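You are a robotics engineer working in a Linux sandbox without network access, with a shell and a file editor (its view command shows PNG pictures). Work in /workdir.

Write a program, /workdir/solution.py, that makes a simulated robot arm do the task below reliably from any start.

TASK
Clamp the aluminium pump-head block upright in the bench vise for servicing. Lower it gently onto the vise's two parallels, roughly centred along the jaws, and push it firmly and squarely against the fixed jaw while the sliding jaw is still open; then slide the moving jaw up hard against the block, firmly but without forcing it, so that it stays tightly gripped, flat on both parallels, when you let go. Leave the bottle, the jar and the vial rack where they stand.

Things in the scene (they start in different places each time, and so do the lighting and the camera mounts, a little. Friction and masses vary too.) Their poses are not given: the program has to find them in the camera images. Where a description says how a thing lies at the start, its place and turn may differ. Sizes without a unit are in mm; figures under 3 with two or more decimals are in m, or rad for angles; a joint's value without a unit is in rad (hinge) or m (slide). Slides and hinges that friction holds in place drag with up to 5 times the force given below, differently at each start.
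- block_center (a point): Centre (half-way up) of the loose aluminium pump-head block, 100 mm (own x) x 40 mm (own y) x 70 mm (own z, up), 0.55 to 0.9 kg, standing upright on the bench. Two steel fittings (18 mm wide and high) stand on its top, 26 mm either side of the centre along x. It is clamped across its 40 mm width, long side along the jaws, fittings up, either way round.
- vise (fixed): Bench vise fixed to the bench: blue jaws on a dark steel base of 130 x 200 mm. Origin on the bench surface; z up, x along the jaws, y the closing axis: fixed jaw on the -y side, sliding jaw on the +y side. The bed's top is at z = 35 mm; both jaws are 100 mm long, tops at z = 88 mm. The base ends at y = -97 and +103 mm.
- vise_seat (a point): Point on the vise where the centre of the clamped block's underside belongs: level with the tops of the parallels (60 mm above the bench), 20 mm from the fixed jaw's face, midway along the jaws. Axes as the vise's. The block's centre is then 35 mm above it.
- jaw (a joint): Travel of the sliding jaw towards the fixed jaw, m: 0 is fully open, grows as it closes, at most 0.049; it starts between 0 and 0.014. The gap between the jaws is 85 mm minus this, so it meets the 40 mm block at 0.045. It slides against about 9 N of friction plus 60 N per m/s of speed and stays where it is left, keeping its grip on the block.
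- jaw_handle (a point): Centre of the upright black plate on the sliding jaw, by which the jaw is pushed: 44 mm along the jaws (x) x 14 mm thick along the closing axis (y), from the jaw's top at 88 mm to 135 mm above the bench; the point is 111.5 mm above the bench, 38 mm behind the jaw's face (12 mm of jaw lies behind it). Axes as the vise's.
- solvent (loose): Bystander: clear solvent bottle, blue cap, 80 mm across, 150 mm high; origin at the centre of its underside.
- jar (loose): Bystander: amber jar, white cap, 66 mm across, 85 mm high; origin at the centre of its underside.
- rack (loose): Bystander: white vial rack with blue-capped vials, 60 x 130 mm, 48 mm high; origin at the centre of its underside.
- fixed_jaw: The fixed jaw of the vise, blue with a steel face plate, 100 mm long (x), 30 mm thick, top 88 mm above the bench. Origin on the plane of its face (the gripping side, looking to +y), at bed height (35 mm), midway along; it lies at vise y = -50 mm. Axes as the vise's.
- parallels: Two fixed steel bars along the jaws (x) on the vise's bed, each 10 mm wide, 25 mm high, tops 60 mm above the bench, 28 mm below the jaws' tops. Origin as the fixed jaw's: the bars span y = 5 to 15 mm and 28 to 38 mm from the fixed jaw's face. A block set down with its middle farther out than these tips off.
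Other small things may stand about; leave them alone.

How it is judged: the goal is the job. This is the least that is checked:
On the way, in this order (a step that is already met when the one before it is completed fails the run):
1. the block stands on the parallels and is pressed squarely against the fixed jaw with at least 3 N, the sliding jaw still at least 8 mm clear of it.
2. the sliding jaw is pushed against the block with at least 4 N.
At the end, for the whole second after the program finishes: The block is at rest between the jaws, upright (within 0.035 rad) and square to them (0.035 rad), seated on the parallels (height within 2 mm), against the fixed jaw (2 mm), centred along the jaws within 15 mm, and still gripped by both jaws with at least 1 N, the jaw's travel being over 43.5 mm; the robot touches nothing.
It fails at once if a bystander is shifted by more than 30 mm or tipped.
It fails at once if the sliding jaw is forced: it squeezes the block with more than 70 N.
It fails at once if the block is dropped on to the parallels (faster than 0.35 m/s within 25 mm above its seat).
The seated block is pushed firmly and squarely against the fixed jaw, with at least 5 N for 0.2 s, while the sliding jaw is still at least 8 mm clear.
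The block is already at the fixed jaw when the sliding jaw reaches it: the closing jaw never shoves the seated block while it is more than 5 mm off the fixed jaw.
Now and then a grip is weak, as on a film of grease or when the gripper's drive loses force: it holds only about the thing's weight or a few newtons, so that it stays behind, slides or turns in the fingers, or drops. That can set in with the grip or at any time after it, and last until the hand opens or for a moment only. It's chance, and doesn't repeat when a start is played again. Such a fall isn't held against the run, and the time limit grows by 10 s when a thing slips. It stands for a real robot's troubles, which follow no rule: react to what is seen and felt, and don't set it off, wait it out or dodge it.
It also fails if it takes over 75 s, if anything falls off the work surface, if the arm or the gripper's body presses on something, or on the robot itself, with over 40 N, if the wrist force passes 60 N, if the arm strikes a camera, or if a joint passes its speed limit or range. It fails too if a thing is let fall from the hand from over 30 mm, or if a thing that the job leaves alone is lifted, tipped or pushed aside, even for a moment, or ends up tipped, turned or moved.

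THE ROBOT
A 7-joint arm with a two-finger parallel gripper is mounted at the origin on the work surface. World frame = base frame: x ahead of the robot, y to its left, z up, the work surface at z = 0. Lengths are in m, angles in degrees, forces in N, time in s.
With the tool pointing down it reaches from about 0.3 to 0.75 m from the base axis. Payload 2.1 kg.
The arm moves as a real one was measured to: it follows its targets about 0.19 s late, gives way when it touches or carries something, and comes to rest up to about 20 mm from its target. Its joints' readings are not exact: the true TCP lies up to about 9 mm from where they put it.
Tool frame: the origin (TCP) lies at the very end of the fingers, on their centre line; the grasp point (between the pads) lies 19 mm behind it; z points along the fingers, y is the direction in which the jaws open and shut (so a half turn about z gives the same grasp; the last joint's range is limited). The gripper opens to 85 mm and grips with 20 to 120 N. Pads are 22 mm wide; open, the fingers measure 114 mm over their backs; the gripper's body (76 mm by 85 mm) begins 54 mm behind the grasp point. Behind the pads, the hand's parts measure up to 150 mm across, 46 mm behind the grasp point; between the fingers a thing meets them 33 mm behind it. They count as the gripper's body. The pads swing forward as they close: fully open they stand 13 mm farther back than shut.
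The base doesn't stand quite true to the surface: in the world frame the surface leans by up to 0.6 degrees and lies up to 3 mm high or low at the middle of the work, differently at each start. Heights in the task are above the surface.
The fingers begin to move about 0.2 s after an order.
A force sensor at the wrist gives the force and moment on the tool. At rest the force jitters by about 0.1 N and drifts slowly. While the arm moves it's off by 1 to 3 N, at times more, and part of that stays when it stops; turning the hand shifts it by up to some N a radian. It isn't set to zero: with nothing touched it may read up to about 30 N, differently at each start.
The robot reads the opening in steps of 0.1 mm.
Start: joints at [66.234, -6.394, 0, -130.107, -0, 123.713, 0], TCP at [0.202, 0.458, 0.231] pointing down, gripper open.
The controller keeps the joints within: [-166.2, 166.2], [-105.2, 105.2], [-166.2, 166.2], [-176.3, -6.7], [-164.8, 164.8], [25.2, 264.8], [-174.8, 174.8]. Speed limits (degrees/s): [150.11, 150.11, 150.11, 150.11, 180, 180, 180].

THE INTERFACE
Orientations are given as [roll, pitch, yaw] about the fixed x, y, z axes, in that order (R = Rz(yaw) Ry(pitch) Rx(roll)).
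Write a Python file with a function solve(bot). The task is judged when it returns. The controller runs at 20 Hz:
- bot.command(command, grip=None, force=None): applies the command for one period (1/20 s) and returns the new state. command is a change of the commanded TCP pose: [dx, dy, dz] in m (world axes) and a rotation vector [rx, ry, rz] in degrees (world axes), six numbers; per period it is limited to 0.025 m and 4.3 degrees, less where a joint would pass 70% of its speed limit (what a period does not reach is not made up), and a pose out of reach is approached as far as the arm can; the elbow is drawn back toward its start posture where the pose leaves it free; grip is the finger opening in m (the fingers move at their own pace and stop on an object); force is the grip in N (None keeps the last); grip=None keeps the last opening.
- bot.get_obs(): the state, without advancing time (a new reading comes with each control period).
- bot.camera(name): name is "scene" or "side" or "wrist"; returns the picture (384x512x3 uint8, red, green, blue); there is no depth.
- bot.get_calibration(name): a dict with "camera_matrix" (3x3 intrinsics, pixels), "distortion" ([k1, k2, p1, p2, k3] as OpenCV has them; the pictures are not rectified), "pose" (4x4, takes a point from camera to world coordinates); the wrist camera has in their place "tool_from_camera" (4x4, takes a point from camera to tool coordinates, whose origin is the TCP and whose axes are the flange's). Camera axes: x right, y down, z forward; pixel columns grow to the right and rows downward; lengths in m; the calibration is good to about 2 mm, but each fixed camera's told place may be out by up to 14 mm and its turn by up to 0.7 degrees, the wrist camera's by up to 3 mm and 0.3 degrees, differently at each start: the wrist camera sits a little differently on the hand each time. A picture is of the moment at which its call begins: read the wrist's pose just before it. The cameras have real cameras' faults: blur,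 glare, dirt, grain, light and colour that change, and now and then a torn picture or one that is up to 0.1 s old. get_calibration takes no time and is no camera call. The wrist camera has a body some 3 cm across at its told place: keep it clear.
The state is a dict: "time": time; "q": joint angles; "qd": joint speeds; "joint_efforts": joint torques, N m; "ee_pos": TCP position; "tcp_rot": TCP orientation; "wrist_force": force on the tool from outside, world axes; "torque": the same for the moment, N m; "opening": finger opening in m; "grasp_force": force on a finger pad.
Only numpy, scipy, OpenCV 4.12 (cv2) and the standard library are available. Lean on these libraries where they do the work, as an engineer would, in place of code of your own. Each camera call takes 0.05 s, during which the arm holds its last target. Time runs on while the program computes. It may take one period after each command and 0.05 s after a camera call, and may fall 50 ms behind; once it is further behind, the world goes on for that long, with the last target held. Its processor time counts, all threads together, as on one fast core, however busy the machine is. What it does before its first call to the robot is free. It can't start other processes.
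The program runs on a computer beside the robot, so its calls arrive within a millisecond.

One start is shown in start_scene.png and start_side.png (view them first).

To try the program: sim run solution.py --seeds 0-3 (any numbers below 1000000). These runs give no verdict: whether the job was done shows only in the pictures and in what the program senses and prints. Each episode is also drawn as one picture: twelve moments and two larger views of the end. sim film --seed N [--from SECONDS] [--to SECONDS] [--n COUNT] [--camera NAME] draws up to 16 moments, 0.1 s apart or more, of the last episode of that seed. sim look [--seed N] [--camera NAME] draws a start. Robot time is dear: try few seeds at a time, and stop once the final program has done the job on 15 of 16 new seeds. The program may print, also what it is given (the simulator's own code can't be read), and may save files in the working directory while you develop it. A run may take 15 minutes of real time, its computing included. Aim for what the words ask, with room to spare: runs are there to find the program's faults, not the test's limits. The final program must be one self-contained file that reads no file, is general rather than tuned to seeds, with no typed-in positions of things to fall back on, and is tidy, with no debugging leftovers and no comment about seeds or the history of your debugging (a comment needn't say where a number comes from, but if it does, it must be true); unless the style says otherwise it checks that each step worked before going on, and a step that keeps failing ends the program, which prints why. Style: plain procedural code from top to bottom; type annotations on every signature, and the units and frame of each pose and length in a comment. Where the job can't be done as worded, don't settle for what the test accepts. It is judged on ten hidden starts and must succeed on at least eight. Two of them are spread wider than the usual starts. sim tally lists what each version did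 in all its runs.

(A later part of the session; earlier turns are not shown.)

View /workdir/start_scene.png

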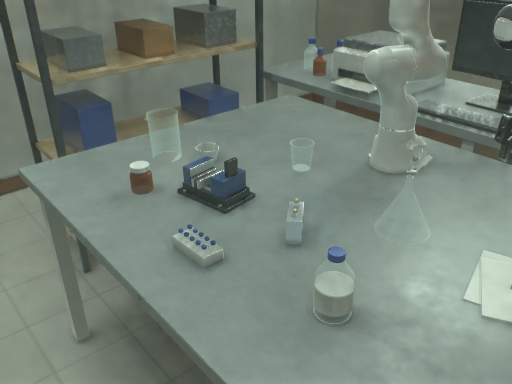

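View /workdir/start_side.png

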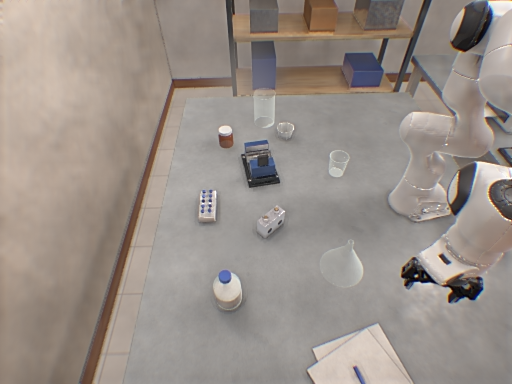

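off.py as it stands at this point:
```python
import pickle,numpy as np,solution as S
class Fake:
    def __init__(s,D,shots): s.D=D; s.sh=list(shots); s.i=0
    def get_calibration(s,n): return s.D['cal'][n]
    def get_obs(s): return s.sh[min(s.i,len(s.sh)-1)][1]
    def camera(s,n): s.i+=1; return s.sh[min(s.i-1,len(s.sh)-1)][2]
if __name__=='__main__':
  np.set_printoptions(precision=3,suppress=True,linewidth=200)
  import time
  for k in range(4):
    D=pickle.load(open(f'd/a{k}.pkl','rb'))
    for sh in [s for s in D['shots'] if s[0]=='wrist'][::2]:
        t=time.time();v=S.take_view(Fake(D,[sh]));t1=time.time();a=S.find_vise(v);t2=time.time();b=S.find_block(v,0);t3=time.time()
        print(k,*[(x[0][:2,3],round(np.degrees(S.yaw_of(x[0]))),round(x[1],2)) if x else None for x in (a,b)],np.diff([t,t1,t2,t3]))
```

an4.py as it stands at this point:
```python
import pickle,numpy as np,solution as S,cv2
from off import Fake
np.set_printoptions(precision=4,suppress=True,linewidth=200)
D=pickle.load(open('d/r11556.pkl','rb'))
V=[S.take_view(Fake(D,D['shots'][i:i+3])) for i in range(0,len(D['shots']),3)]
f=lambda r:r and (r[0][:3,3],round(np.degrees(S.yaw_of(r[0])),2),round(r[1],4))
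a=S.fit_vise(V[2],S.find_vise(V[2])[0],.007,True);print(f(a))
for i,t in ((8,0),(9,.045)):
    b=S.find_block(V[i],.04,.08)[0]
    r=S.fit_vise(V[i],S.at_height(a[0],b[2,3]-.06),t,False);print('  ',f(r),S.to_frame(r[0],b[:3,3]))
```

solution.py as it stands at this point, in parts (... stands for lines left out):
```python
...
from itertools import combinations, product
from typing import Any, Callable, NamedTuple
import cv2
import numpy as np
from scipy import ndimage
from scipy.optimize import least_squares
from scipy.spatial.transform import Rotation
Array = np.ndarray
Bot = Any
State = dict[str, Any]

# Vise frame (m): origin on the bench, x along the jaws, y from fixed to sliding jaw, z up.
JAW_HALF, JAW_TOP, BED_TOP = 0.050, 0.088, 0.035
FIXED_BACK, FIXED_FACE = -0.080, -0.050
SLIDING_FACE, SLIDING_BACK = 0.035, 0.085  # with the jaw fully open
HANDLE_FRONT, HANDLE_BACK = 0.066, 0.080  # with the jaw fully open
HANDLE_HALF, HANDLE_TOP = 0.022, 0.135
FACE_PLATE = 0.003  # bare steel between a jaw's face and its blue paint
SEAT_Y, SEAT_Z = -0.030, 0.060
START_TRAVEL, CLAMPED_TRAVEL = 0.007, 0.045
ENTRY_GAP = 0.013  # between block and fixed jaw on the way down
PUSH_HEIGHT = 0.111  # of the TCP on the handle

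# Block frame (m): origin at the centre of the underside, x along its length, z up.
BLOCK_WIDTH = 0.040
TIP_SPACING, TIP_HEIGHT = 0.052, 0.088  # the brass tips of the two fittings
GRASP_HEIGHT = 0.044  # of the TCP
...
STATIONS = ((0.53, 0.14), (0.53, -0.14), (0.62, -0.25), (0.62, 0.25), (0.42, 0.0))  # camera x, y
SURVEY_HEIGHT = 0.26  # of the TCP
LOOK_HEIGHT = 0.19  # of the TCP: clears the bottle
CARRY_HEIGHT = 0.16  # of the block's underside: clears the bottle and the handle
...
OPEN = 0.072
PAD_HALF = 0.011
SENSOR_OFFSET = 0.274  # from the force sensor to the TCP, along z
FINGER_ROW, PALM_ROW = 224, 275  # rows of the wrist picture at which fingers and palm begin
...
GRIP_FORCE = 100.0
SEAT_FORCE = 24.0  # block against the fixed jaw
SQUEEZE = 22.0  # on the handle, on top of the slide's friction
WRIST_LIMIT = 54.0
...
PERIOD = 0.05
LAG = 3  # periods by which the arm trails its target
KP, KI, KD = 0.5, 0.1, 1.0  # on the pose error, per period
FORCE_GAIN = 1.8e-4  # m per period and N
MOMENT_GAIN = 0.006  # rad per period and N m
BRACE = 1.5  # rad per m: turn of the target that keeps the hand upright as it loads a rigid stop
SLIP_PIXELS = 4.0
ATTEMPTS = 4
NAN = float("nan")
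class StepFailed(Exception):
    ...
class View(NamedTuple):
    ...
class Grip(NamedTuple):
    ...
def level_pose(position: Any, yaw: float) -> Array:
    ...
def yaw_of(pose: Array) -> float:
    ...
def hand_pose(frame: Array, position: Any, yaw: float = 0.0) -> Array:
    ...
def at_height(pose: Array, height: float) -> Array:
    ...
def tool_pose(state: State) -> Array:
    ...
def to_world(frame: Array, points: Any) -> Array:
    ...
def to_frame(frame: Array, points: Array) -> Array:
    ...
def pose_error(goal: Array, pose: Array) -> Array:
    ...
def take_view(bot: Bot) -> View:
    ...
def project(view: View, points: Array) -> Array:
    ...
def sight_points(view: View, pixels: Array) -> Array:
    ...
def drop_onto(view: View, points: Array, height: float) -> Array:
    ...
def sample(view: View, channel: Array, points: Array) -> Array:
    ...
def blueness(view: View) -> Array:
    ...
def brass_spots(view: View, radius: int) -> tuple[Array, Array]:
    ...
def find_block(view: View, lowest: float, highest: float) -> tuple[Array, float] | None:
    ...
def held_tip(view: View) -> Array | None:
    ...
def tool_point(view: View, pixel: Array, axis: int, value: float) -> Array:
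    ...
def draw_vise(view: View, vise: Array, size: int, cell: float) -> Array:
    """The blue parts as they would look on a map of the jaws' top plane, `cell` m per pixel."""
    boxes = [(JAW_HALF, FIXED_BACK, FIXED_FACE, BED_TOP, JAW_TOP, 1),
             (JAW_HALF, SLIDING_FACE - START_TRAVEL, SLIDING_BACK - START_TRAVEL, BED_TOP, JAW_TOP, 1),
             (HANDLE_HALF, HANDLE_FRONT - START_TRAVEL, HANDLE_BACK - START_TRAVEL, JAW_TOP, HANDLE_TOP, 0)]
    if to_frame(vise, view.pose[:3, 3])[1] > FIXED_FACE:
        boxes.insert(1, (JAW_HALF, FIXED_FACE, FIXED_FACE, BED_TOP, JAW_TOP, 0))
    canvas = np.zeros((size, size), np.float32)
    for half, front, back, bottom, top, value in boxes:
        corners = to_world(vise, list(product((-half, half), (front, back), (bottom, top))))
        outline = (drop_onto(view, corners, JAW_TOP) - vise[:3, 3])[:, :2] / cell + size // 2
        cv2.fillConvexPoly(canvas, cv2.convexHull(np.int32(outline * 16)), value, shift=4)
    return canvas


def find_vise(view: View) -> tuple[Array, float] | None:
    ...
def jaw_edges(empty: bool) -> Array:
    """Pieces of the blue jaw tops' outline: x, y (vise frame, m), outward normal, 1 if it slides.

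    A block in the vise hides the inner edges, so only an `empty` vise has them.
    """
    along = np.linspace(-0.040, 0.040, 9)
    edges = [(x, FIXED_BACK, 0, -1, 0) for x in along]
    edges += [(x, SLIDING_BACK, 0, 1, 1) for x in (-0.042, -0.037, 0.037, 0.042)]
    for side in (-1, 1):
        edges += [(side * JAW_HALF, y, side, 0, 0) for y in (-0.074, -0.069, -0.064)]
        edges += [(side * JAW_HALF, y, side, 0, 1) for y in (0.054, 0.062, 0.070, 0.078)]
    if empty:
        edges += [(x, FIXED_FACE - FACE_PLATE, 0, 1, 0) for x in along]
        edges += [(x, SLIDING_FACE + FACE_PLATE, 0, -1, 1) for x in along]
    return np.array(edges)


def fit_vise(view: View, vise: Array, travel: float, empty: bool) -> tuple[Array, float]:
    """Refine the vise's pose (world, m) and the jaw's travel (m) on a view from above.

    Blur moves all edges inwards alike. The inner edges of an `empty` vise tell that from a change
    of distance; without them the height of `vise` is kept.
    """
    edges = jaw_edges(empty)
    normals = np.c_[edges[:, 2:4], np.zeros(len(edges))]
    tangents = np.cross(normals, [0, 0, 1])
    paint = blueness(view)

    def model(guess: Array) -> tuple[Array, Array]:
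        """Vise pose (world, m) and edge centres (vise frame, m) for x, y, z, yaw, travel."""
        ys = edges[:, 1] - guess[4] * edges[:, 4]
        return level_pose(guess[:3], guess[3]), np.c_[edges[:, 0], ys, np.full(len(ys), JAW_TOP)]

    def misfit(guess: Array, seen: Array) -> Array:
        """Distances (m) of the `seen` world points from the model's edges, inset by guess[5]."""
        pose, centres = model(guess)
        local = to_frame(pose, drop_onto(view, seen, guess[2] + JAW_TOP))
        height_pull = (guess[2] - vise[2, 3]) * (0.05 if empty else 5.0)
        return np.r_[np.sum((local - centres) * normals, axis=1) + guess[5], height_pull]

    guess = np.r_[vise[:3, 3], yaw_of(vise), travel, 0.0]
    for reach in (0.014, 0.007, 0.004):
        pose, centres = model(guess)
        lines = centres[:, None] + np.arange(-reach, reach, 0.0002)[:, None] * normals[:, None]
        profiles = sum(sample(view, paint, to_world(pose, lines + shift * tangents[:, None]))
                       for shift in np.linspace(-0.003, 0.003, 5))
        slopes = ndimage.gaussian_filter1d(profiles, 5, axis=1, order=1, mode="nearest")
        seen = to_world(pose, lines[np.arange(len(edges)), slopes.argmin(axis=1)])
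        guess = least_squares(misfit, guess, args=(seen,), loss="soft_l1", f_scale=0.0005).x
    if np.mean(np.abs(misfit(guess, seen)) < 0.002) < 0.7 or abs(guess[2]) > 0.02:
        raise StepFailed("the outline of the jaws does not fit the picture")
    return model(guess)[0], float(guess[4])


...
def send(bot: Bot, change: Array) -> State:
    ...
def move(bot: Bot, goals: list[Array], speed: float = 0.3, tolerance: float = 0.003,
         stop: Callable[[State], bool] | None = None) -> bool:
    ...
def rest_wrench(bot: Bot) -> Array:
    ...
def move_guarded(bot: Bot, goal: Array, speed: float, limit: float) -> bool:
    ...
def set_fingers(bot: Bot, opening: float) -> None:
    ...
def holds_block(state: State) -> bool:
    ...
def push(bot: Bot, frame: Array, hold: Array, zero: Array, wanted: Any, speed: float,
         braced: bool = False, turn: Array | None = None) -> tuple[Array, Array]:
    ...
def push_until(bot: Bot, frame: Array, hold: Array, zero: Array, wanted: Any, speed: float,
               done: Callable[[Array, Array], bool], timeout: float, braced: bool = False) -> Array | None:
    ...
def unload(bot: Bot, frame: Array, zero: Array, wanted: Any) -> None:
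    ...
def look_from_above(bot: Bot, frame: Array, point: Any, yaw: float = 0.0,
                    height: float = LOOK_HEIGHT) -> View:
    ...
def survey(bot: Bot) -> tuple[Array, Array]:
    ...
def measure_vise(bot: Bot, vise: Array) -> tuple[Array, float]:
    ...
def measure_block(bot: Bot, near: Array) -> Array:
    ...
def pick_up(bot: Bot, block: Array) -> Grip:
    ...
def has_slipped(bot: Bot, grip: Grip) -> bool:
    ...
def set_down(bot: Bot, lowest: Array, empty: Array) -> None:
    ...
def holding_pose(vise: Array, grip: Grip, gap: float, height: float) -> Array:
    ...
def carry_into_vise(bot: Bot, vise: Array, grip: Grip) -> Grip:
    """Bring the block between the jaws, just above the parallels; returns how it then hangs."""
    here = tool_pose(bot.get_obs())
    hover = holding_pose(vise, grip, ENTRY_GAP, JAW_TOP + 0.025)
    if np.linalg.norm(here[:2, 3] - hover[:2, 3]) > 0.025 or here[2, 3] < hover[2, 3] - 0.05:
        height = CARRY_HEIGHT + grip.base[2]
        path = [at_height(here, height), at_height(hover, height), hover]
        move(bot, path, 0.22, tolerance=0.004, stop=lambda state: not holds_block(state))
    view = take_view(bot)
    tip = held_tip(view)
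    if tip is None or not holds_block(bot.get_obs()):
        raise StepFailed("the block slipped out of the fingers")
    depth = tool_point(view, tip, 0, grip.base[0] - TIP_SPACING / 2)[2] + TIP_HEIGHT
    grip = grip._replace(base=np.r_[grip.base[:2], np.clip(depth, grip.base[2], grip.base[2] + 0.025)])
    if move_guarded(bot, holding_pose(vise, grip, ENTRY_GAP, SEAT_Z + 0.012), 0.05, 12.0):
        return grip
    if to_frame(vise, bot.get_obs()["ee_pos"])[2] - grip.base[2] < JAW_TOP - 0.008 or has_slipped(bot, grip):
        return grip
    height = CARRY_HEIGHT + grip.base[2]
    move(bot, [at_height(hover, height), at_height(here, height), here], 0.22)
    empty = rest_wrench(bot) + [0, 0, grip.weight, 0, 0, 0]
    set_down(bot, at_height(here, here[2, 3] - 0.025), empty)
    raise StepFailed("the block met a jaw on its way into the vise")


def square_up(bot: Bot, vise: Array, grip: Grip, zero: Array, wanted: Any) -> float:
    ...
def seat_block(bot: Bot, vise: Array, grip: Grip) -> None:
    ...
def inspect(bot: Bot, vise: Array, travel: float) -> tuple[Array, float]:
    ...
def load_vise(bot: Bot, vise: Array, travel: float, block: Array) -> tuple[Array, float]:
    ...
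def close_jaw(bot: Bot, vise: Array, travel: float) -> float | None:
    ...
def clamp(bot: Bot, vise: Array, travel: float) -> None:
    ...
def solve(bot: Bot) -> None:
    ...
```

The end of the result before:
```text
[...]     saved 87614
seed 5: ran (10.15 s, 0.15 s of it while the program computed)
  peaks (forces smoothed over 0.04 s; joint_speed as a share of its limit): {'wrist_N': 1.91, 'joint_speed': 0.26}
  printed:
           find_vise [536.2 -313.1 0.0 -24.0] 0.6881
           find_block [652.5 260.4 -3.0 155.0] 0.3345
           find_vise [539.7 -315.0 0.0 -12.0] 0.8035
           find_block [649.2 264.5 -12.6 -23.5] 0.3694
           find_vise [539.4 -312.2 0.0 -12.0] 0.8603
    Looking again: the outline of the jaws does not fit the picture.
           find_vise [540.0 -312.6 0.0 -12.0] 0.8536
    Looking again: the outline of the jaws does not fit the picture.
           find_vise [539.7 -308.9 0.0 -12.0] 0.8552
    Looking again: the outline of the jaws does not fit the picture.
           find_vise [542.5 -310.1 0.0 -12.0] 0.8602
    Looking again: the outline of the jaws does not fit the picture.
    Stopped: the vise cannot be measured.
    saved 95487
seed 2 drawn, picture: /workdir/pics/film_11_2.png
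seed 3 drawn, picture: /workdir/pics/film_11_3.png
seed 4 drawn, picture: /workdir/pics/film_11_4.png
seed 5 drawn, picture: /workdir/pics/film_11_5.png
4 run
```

```bash
cd /workdir; cat > an5.py <<'E'
import pickle,numpy as np,solution as S,cv2
from off import Fake
from scipy.signal import find_peaks
np.set_printoptions(precision=1,suppress=True,linewidth=200)
ims=[]
for k,z in ((11556,0),(47580,-.001),(7605,-.002),(87614,-.001),(95487,-.003)):
    D=pickle.load(open(f'd/r{k}.pkl','rb'))
    v=S.take_view(Fake(D,D['shots'][6:9])); vise=S.find_vise(v)[0]
    vise=S.fit_vise(v,S.at_height(vise,z),.007,False)[0]
    print(k,'eye',S.to_frame(vise,v.pose[:3,3])*1e3)
    ys=np.arange(-.11,.13,.00025); xs=np.arange(-.075,.075,.00025)
    W=S.to_world(vise,np.dstack([*np.meshgrid(xs,ys),np.full((len(ys),len(xs)),.088)])); im=S.sample(v,v.colour,W); b=S.sample(v,S.blueness(v),W)
    def pk(p,c):
        d=np.gradient(cv2.GaussianBlur(p[:,None],(0,0),3)[:,0]); i,_=find_peaks(abs(d),height=abs(d).max()*.4); return [(round(float(c[j])*1e3,1),int(np.sign(d[j]))) for j in i]
    m=abs(abs(xs)-.038)<.004; print(' blue y',pk(b[:,m].mean(1),ys)); m=abs(xs)<.015;print(' grey y',pk(im[:,m].mean((1,2)),ys))
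    for y in (-.068,.06):
        m=abs(ys-y)<.006; print(' blue x',pk(b[m].mean(0),xs),' red x',pk(im[m][...,0].mean(0),xs))
    ims.append(np.vstack([np.clip(im**.7*130,0,255),np.dstack([np.clip(b*400,0,255)]*3)]))
cv2.imwrite('m.png',cv2.resize(np.hstack(ims)[...,::-1].astype(np.uint8),None,fx=.6,fy=.6))
E
python3 an5.py
```

View /workdir/m.png

```text
11556 eye [  1.5 -16.3 336. ]
 blue y [(-78.7, 1), (-52.0, -1), (-41.7, -1), (-29.0, 1), (-22.5, -1), (-8.7, 1), (39.0, 1), (84.0, -1)]
 grey y [(-46.0, -1), (-40.7, 1), (-30.2, -1), (-21.2, 1), (-10.0, -1)]
 blue x [(-50.2, 1), (49.8, -1)]  red x [(-51.5, -1), (50.3, 1)]
 blue x [(-48.0, 1), (48.3, -1)]  red x [(-51.5, -1), (19.8, 1), (51.8, 1)]
47580 eye [ -2.8  -4.7 329.9]
 blue y [(-78.2, 1), (-50.0, -1), (28.5, 1), (76.3, -1)]
 grey y [(-29.5, -1), (-20.0, 1), (-9.7, -1), (89.0, 1)]
 blue x [(-48.7, 1), (49.0, -1)]  red x [(-49.0, -1), (50.0, 1)]
 blue x [(-47.7, 1), (47.8, -1)]  red x [(-49.5, -1)]
7605 eye [  7.3  -7.9 332.1]
 blue y [(-77.7, 1), (-49.5, -1), (-41.7, -1), (35.3, 1), (82.5, -1)]
 grey y [(-40.7, 1), (-30.7, -1), (-20.5, 1), (-10.5, -1), (99.3, 1)]
 blue x [(-48.7, 1), (51.8, -1)]  red x [(-49.2, -1)]
 blue x [(-47.5, 1), (46.3, -1)]  red x [(-47.5, -1), (54.8, 1)]
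87614 eye [  0.7  -2.5 330.3]
 blue y [(-78.5, 1), (-49.0, -1), (30.3, 1), (77.3, -1)]
 grey y [(-19.7, 1), (-9.5, -1), (91.3, 1)]
 blue x [(-49.7, 1), (50.3, -1)]  red x [(-49.2, -1), (53.3, 1), (56.8, 1)]
 blue x [(-47.7, 1), (47.8, -1)]  red x [(-48.5, -1), (51.5, 1)]
95487 eye [  6.1 -13.  334.3]
 blue y [(-78.2, 1), (-48.7, -1), (-41.7, -1), (23.8, 1), (74.0, -1)]
 grey y [(-47.0, -1), (-40.7, 1), (-31.2, -1), (-20.5, 1), (-10.7, -1), (21.5, 1), (84.5, 1)]
 blue x [(-49.7, 1), (50.5, -1)]  red x [(-50.0, -1), (46.8, -1)]
 blue x [(-47.7, 1), (-22.0, -1), (20.3, 1), (48.3, -1)]  red x [(-48.2, -1), (-25.7, -1), (46.3, -1), (56.5, 1)]
```

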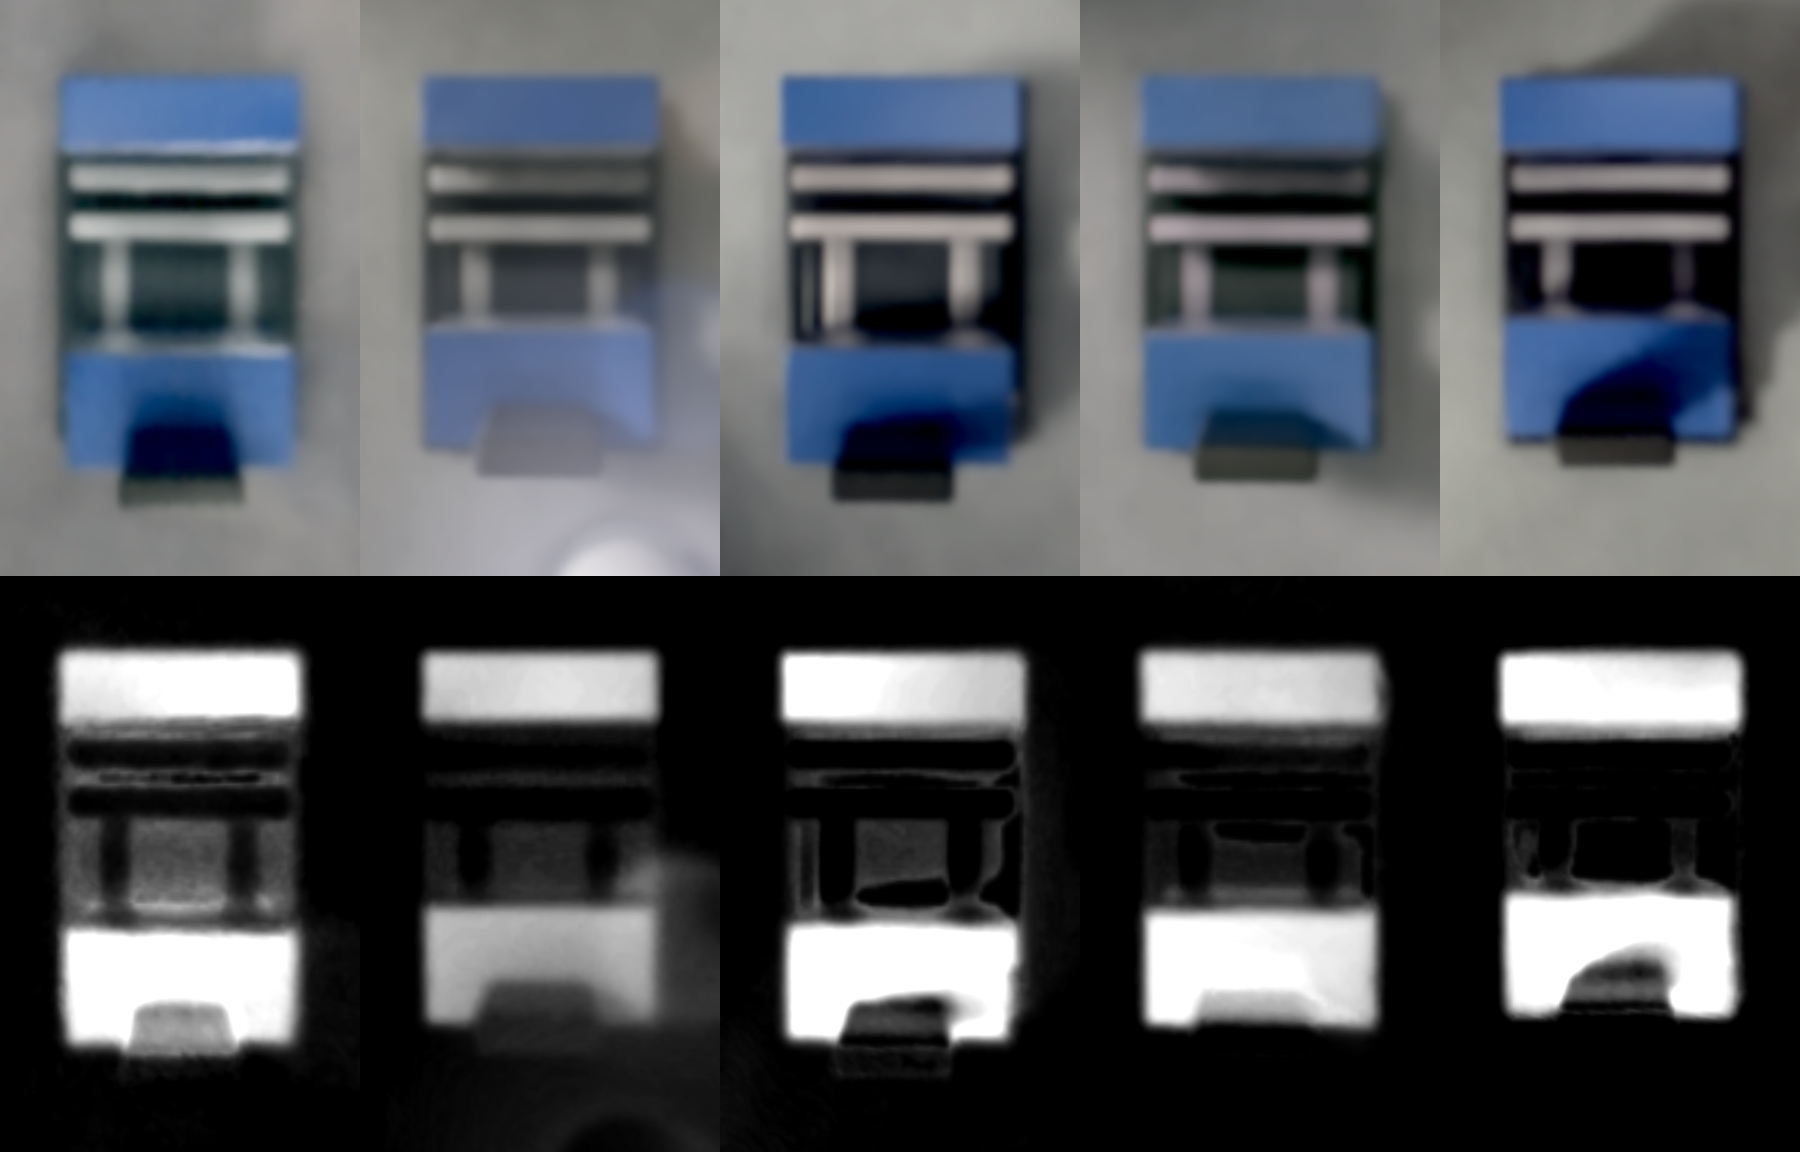

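```bash
cd /workdir; python3 - <<'E'
s=open('solution.py').read()
def rep(a,b):
    global s
    assert s.count(a)==1,a
    s=s.replace(a,b)
rep("FACE_PLATE = 0.003  # bare steel between a jaw's face and its blue paint","FACE_PLATE = 0.001  # bare steel between a jaw's face and its blue paint\nSLIDING_HALF = 0.048  # half the length of the sliding jaw's blue top")
rep("(side * JAW_HALF, y, side, 0, 1)","(side * SLIDING_HALF, y, side, 0, 1)")
rep("(-0.042, -0.037, 0.037, 0.042)","(-0.040, -0.035, 0.035, 0.040)")
rep("(JAW_HALF, SLIDING_FACE - START","(SLIDING_HALF, SLIDING_FACE - START")
rep('''    Blur moves all edges inwards alike. The inner edges of an `empty` vise tell that from a change
    of distance; without them the height of `vise` is kept.
''','''    The height is fitted only if the vise is `empty`; otherwise that of `vise` is kept.
''')
rep(", inset by guess[5]","")
rep(" + guess[5], height_pull",", height_pull")
rep("travel, 0.0]","travel]")
rep("(0.05 if empty","(0.2 if empty")
open('solution.py','w').write(s)
E
cat >> an4.py <<'E'
for k in (47580,7605,87614,95487):
    D=pickle.load(open(f'd/r{k}.pkl','rb'))
    for j in (6,9) if k!=47580 else (6,):
        v=S.take_view(Fake(D,D['shots'][j:j+3]));print(k,f(S.fit_vise(v,S.find_vise(v)[0],.007,True)))
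D=pickle.load(open('d/r47580.pkl','rb'))
for c,g,o in D['log']:
    if 12.3<o['time']<14.8 : print(round(o['time'],2),o['ee_pos'],o['wrist_force'],round(o['opening'],4),round(o['grasp_force'],1))
for c,g,o in D['log'][::2]:
    if 45.5<o['time']<49 : print(round(o['time'],2),o['ee_pos'],o['wrist_force'],round(o['opening'],4),round(o['grasp_force'],1))
E
python3 an4.py
```

```text
(array([ 0.6347, -0.1885, -0.0023]), np.float64(25.91), -0.0025)
   (array([ 0.6337, -0.1814,  0.0004]), np.float64(25.92), 0.0011) [-0.0043 -0.0278  0.06  ]
   (array([ 0.6335, -0.1807,  0.0004]), np.float64(26.25), 0.0446) [-0.0044 -0.0291  0.06  ]
47580 (array([ 0.5612,  0.2092, -0.0047]), np.float64(-23.39), 0.0079)
7605 (array([ 0.5472, -0.2189, -0.0056]), np.float64(4.99), 0.0015)
7605 (array([ 0.5474, -0.2188, -0.0059]), np.float64(4.97), 0.0015)
87614 (array([ 0.5701,  0.1453, -0.0015]), np.float64(-23.8), 0.0082)
87614 (array([ 0.5702,  0.1453, -0.0013]), np.float64(-23.79), 0.008)
95487 (array([ 0.5409, -0.3118, -0.0017]), np.float64(-12.21), 0.0151)
95487 (array([ 0.5404, -0.3116, -0.0008]), np.float64(-12.34), 0.0153)
12.35 [ 0.5404 -0.1074  0.0437] [ -0.0758  -2.5254 -17.5215] 0.0386 101.2
12.4 [ 0.5403 -0.1074  0.0459] [ -0.3808  -2.278  -17.196 ] 0.0386 101.2
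12.45 [ 0.5404 -0.1073  0.048 ] [ -0.2812  -2.4412 -17.0892] 0.0386 101.2
12.5 [ 0.5406 -0.1073  0.0497] [ -0.1248  -2.9495 -17.268 ] 0.0386 101.2
12.55 [ 0.5408 -0.1072  0.0509] [ -0.1777  -2.7502 -17.1081] 0.0386 101.2
12.6 [ 0.541  -0.1072  0.0516] [ -0.3663  -2.6908 -17.276 ] 0.0386 101.2
12.65 [ 0.5409 -0.1071  0.0518] [ -0.3137  -2.5996 -17.1694] 0.0386 101.2
12.7 [ 0.5406 -0.1071  0.0517] [ -0.3619  -2.8114 -17.4001] 0.0386 101.2
12.75 [ 0.5403 -0.1071  0.0516] [ -0.2053  -2.4342 -17.5744] 0.0386 101.2
12.8 [ 0.5401 -0.1071  0.0515] [ -0.3166  -2.3131 -17.499 ] 0.0386 101.2
13.0 [ 0.54   -0.1072  0.0515] [ -0.3049  -2.6157 -17.5153] 0.0386 101.2
13.05 [ 0.5399 -0.1072  0.0515] [ -0.3316  -2.441  -17.5166] 0.0386 101.2
13.1 [ 0.5399 -0.1072  0.0515] [ -0.2799  -2.5117 -17.473 ] 0.0386 101.2
13.15 [ 0.5398 -0.1071  0.0517] [ -0.149   -2.5821 -17.9489] 0.0386 101.2
13.2 [ 0.5394 -0.107   0.0524] [ -0.4063  -2.5892 -18.2969] 0.0386 101.2
13.25 [ 0.539  -0.1069  0.0543] [ -0.5462  -1.9123 -18.5757] 0.0386 101.1
13.3 [ 0.5388 -0.1068  0.058 ] [ -0.9957  -1.8746 -18.8839] 0.0385 101.1
13.35 [ 0.539  -0.1068  0.0641] [ -0.6551  -2.3071 -19.8309] 0.0383 101.0
13.4 [ 0.5399 -0.1069  0.0729] [ -0.3986  -2.4933 -18.5526] 0.0378 100.9
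13.45 [ 0.5414 -0.1071  0.0846] [ -0.8241  -2.4703 -17.2555] 0.0363 100.4
13.5 [ 0.5438 -0.1075  0.0992] [  0.1069  -2.722  -11.3806] 0.0289 0.0
13.7 [ 0.5489 -0.1084  0.1672] [-0.9499 -3.1709 -7.1487] 0.0002 0.0
13.75 [ 0.5482 -0.1083  0.1771] [-0.4548 -2.7905 -7.3429] 0.0 0.0
13.8 [ 0.5476 -0.1083  0.1831] [-0.6729 -2.7804 -7.0243] 0.0 0.0
13.85 [ 0.5471 -0.1082  0.1856] [-0.4984 -2.8529 -7.6999] 0.0 0.0
13.9 [ 0.5465 -0.1081  0.1853] [ 0.4162 -2.5188 -8.3651] 0.0059 0.0
13.95 [ 0.5452 -0.1079  0.1836] [-0.3746 -2.3679 -8.9013] 0.0133 0.0
14.0 [ 0.5438 -0.1077  0.1816] [-0.7482 -2.8209 -9.3313] 0.0208 0.0
14.05 [ 0.5427 -0.1075  0.1798] [-0.2712 -2.3694 -9.2644] 0.0283 0.0
14.1 [ 0.542  -0.1073  0.1784] [-0.0346 -2.6084 -9.3432] 0.0357 0.0
14.15 [ 0.5416 -0.1072  0.1774] [-0.0912 -2.475  -9.2191] 0.0433 0.0
14.2 [ 0.5415 -0.1072  0.1769] [-0.2292 -2.5925 -9.2818] 0.0507 0.0
14.25 [ 0.5415 -0.1072  0.1767] [-0.0567 -2.4394 -9.3046] 0.0581 0.0
14.3 [ 0.5414 -0.1072  0.1767] [ 0.0197 -2.3722 -9.0614] 0.0653 0.0
14.35 [ 0.5414 -0.1072  0.1767] [-0.245  -2.4472 -9.201 ] 0.0713 0.0
14.4 [ 0.5414 -0.1072  0.1767] [-0.1343 -2.509  -9.2388] 0.072 0.0
14.45 [ 0.5414 -0.1072  0.1767] [-0.091  -2.4047 -9.1339] 0.072 0.0
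14.5 [ 0.5414 -0.1072  0.1767] [-0.2266 -2.5822 -9.2765] 0.072 0.0
14.55 [ 0.5414 -0.1072  0.1767] [-0.2004 -2.4194 -9.2566] 0.072 0.0
14.6 [ 0.5414 -0.1072  0.1767] [-0.1034 -2.4318 -9.1397] 0.072 0.0
14.65 [ 0.5414 -0.1071  0.1767] [-0.129  -2.5831 -9.1522] 0.072 0.0
14.7 [ 0.5417 -0.1069  0.1768] [-0.7257 -2.6166 -9.4077] 0.072 0.0
14.75 [ 0.5433 -0.1065  0.1774] [-1.3139 -2.5925 -9.5189] 0.072 0.0
45.6 [0.5519 0.1838 0.1186] [-0.692  -2.6826 -9.7388] 0.072 0.0
45.7 [0.5522 0.1841 0.1113] [-0.3574 -2.4688 -9.4315] 0.072 0.0
45.8 [0.5524 0.1843 0.1057] [-1.1566 -2.1609 -9.6269] 0.072 0.0
45.9 [0.5525 0.1845 0.1023] [-0.7758 -2.701  -9.5642] 0.072 0.0
46.0 [0.5526 0.1845 0.1015] [-0.4804 -2.5014 -9.3574] 0.072 0.0
46.1 [0.5527 0.1846 0.1015] [-0.4744 -2.3809 -9.1178] 0.072 0.0
46.2 [0.5528 0.1847 0.1016] [-0.2544 -2.5027 -9.3419] 0.072 0.0
46.3 [0.5528 0.1847 0.1015] [-0.2929 -2.5806 -9.465 ] 0.072 0.0
46.4 [0.5528 0.1847 0.1016] [-0.4539 -2.4398 -9.2541] 0.072 0.0
46.5 [0.5528 0.1848 0.1016] [-0.1934 -2.4262 -9.271 ] 0.059 0.0
46.6 [0.5528 0.1848 0.1016] [-0.2705 -2.4696 -9.4553] 0.044 0.0
46.7 [0.553  0.1851 0.1019] [-1.1454 -2.8557 -8.3999] 0.0385 102.9
46.95 [0.553  0.1851 0.1019] [  0.3926  -2.3487 -11.0365] 0.0393 45.7
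47.05 [0.553  0.1852 0.1019] [  0.5791  -2.4387 -11.4201] 0.0393 43.8
47.15 [0.553  0.1852 0.1019] [  0.5772  -2.4144 -11.5919] 0.0393 43.7
47.25 [0.553  0.1852 0.1019] [  0.696   -2.1719 -12.4289] 0.0393 43.7
47.35 [0.5533 0.1853 0.1027] [ -1.9987  -4.1957 -13.1109] 0.0393 42.7
47.45 [0.554  0.1849 0.1058] [ -1.178   -3.5249 -12.4908] 0.0393 38.5
47.55 [0.5543 0.1847 0.1113] [ -1.0902  -3.7399 -11.6904] 0.0393 31.9
47.65 [0.5541 0.1846 0.117 ] [ -1.0881  -3.3049 -11.611 ] 0.039 40.4
47.75 [0.5541 0.1846 0.1197] [ -1.147   -3.66   -11.7438] 0.0387 43.6
47.85 [0.5541 0.1846 0.1197] [-1.1314 -3.3919 -9.8657] 0.0387 43.9
47.95 [0.5541 0.1846 0.1197] [ -1.2354  -3.4811 -10.0631] 0.0387 43.9
48.05 [0.5541 0.1846 0.1197] [-1.0697 -3.2694 -9.875 ] 0.0387 43.9
48.15 [0.5541 0.1846 0.1197] [ -0.6744  -3.4205 -10.0818] 0.0387 43.9
48.25 [0.5541 0.1846 0.1197] [ -0.3614  -3.2086 -10.3081] 0.0387 43.8
48.35 [0.554  0.1845 0.1197] [  0.046   -3.1714 -10.3672] 0.0387 43.8
48.45 [0.554  0.1845 0.1197] [  0.3599  -2.978  -10.3452] 0.0387 43.8
48.55 [0.554  0.1845 0.1197] [ 0.4554 -2.9904 -9.3924] 0.0387 43.9
48.65 [0.554  0.1845 0.1197] [ 0.4861 -2.8142 -8.8523] 0.0387 43.9
48.75 [0.554  0.1845 0.1196] [ 0.618  -2.9643 -8.3549] 0.0387 44.0
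48.85 [0.5539 0.1846 0.1196] [ 0.5519 -2.9359 -8.363 ] 0.0387 44.0
48.95 [0.5527 0.1846 0.1185] [-0.498  -2.137  -9.3715] 0.052 0.0
```

```bash
cd /workdir; sed -i 's/ > 0.025 or here\[2, 3\] < hover\[2, 3\] - 0.05:/ > 0.025:/' solution.py; cat solution.py wrap.txt > dev.py; sim run dev.py --seeds 2-5
```

```text
seed 2: ran (41.75 s)
  peaks (forces smoothed over 0.04 s; joint_speed as a share of its limit): {'wrist_N': 37.47, 'joint_speed': 0.43}
  printed:
           find_vise [560.2 210.9 0.0 -24.0] 0.8758
           find_block [544.3 -110.0 1.1 -173.2] 0.3160
           find_vise [555.6 201.0 0.0 -20.0] 0.8142
           find_block [539.2 -112.5 -4.9 -173.1] 0.2977
           find_vise [564.5 213.6 0.0 -24.0] 0.8891
           fit_vise [561.2 209.2 -4.7 -23.4] 0.0079
           find_block [540.0 -110.8 -3.5 -172.6] 0.3268
           find_block [539.9 -107.5 -3.8 -172.3] 0.4129
      10.7 move_guarded True
      12.9 pick_up [240.2494 226.0575] [0.0016 0.0002 0.0422] 8.2324
      17.9 move_guarded True
      17.9 carry_into_vise [240.2494 226.0575] [0.0016 0.0002 0.0422] 8.2324
      19.1 push_until [ 0.0017 -0.0269  0.1111]
      20.2 push_until [-0.0034 -0.0265  0.105 ]
      21.9 push_until [-0.0033 -0.0278  0.1046]
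      23.5 square_up 23.3375
      26.0 push_until [-0.0033 -0.0265  0.1052]
           find_block [549.8 187.3 60.2 156.8] 0.5281
           fit_vise [562.6 214.9 0.2 -23.3] 0.0114
    Seen: block -0.8 mm along the jaws, -0.5 mm off the fixed jaw, 0.002 rad askew; jaw travel 11.4 mm.
      31.2 move_guarded True
      38.5 push_until [0.0004 0.044  0.1075]
      39.1 close_jaw 21.9884
           find_block [549.7 187.0 59.8 156.6] 0.5362
           fit_vise [562.4 215.0 -0.2 -23.4] 0.0458
    Seen: block -0.5 mm along the jaws, -0.7 mm off the fixed jaw, 0.000 rad askew; jaw travel 45.8 mm.
    Clamped, with about 22 N of squeeze.
    saved 47580
seed 3: ran (42.27 s, 0.07 s of it while the program computed)
  peaks (forces smoothed over 0.04 s; joint_speed as a share of its limit): {'wrist_N': 36.77, 'joint_speed': 0.42}
  printed:
           find_vise [552.2 -217.1 0.0 4.0] 0.7636
           find_block [495.0 184.3 -2.3 171.2] 0.3351
           find_vise [547.6 -215.0 0.0 4.0] 0.8872
           find_block [487.8 186.8 -15.1 171.9] 0.2945
           find_vise [546.9 -215.5 0.0 4.0] 0.8855
           fit_vise [547.2 -218.9 -5.6 5.0] 0.0015
           find_block [494.5 187.2 -2.9 171.0] 0.3075
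           find_block [493.6 190.8 -3.5 171.1] 0.4746
      11.4 move_guarded True
      13.6 pick_up [239.1387 221.9323] [-0.0006  0.0009  0.0431] 6.2888
      19.2 move_guarded True
      19.2 carry_into_vise [239.1387 221.9323] [-0.0006  0.0009  0.0434] 6.2888
      20.4 push_until [-0.0011 -0.026   0.1159]
      21.3 push_until [ 0.0015 -0.0261  0.1053]
      22.7 push_until [ 0.0013 -0.027   0.1053]
      24.4 square_up 24.4138
      26.3 push_until [ 0.0015 -0.0255  0.1051]
           find_block [547.1 -245.7 56.3 -175.0] 0.4830
           fit_vise [543.9 -216.3 -3.7 5.1] 0.0045
    Seen: block +0.6 mm along the jaws, +0.4 mm off the fixed jaw, 0.001 rad askew; jaw travel 4.5 mm.
      31.8 move_guarded True
      38.7 push_until [-0.0028  0.0493  0.1085]
      39.3 close_jaw 21.8357
           find_block [547.2 -245.8 56.3 -175.0] 0.4688
           fit_vise [544.4 -216.8 -3.8 4.8] 0.0450
    Seen: block +0.3 mm along the jaws, +0.8 mm off the fixed jaw, 0.003 rad askew; jaw travel 45.0 mm.
    Clamped, with about 22 N of squeeze.
    saved 7605
seed 4: ran (41.3 s)
  peaks (forces smoothed over 0.04 s; joint_speed as a share of its limit): {'wrist_N': 37.49, 'joint_speed': 0.44}
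  printed:
           find_vise [572.2 146.9 0.0 -24.0] 0.9080
           find_block [551.9 -192.9 5.0 -27.1] 0.3661
           find_vise [563.6 137.0 0.0 -24.0] 0.8710
           find_block [545.7 -194.7 2.9 154.2] 0.2495
           find_vise [572.9 149.2 0.0 -24.0] 0.8948
           fit_vise [570.1 145.3 -1.5 -23.8] 0.0082
           find_block [543.5 -193.5 1.8 154.1] 0.3012
           find_block [544.9 -190.2 -0.8 154.4] 0.4619
      10.8 move_guarded True
      13.0 pick_up [239.1051 224.5759] [0.0006 0.0008 0.042 ] 7.4465
      17.9 move_guarded True
      17.9 carry_into_vise [239.1051 224.5759] [0.0006 0.0008 0.0425] 7.4465
      19.0 push_until [ 0.002  -0.0264  0.1111]
      20.1 push_until [-0.0039 -0.0258  0.1018]
      21.8 push_until [-0.0038 -0.027   0.1015]
      23.4 square_up 22.7275
      25.5 push_until [-0.0039 -0.0259  0.1017]
           find_block [559.1 121.7 60.6 -23.6] 0.5135
           fit_vise [573.6 147.4 0.6 -23.7] 0.0100
    Seen: block -2.9 mm along the jaws, +0.6 mm off the fixed jaw, 0.003 rad askew; jaw travel 10.0 mm.
      30.7 move_guarded True
      38.1 push_until [0.0012 0.0477 0.107 ]
      38.6 close_jaw 21.9365
           find_block [558.9 121.4 61.0 -23.5] 0.5016
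           fit_vise [573.5 147.4 1.0 -23.9] 0.0445
    Seen: block -2.8 mm along the jaws, +0.3 mm off the fixed jaw, 0.007 rad askew; jaw travel 44.5 mm.
    Clamped, with about 22 N of squeeze.
    saved 87614
seed 5: ran (44.45 s)
  peaks (forces smoothed over 0.04 s; joint_speed as a share of its limit): {'wrist_N': 36.67, 'joint_speed': 0.42}
  printed:
           find_vise [536.2 -313.1 0.0 -24.0] 0.6929
           find_block [652.5 260.4 -3.0 155.0] 0.3345
           find_vise [539.7 -315.0 0.0 -12.0] 0.8024
           find_block [649.2 264.5 -12.6 -23.5] 0.3694
           find_vise [539.4 -312.2 0.0 -12.0] 0.8689
           fit_vise [540.9 -311.8 -1.7 -12.2] 0.0151
           find_block [654.2 262.2 -0.6 154.8] 0.5190
           find_block [653.1 264.5 -0.2 154.9] 0.6450
      12.2 move_guarded True
      14.5 pick_up [239.9997 221.6699] [-0.0011  0.0003  0.0424] 8.2653
      20.9 move_guarded True
      20.9 carry_into_vise [239.9997 221.6699] [-0.0011  0.0003  0.0426] 8.2653
      22.1 push_until [-0.0006 -0.0275  0.1151]
      23.5 push_until [ 0.001  -0.0276  0.0988]
      24.9 push_until [ 0.001  -0.0288  0.0987]
      26.6 square_up 22.9135
      28.5 push_until [ 0.0009 -0.0274  0.0984]
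           find_block [535.4 -338.9 54.2 167.9] 0.5487
           fit_vise [540.9 -309.3 -5.8 -12.2] 0.0141
    Seen: block +0.8 mm along the jaws, -0.1 mm off the fixed jaw, 0.002 rad askew; jaw travel 14.1 mm.
      34.0 move_guarded True
      41.0 push_until [-0.0031  0.0474  0.1088]
      41.5 close_jaw 21.7764
           find_block [535.5 -338.6 53.5 167.8] 0.5312
           fit_vise [540.6 -309.6 -6.5 -12.0] 0.0441
    Seen: block +1.1 mm along the jaws, +0.6 mm off the fixed jaw, 0.003 rad askew; jaw travel 44.1 mm.
    Clamped, with about 22 N of squeeze.
    saved 95487
seed 2 drawn, picture: /workdir/pics/film_15_2.png
seed 3 drawn, picture: /workdir/pics/film_15_3.png
seed 4 drawn, picture: /workdir/pics/film_15_4.png
seed 5 drawn, picture: /workdir/pics/film_15_5.png
4 run
```

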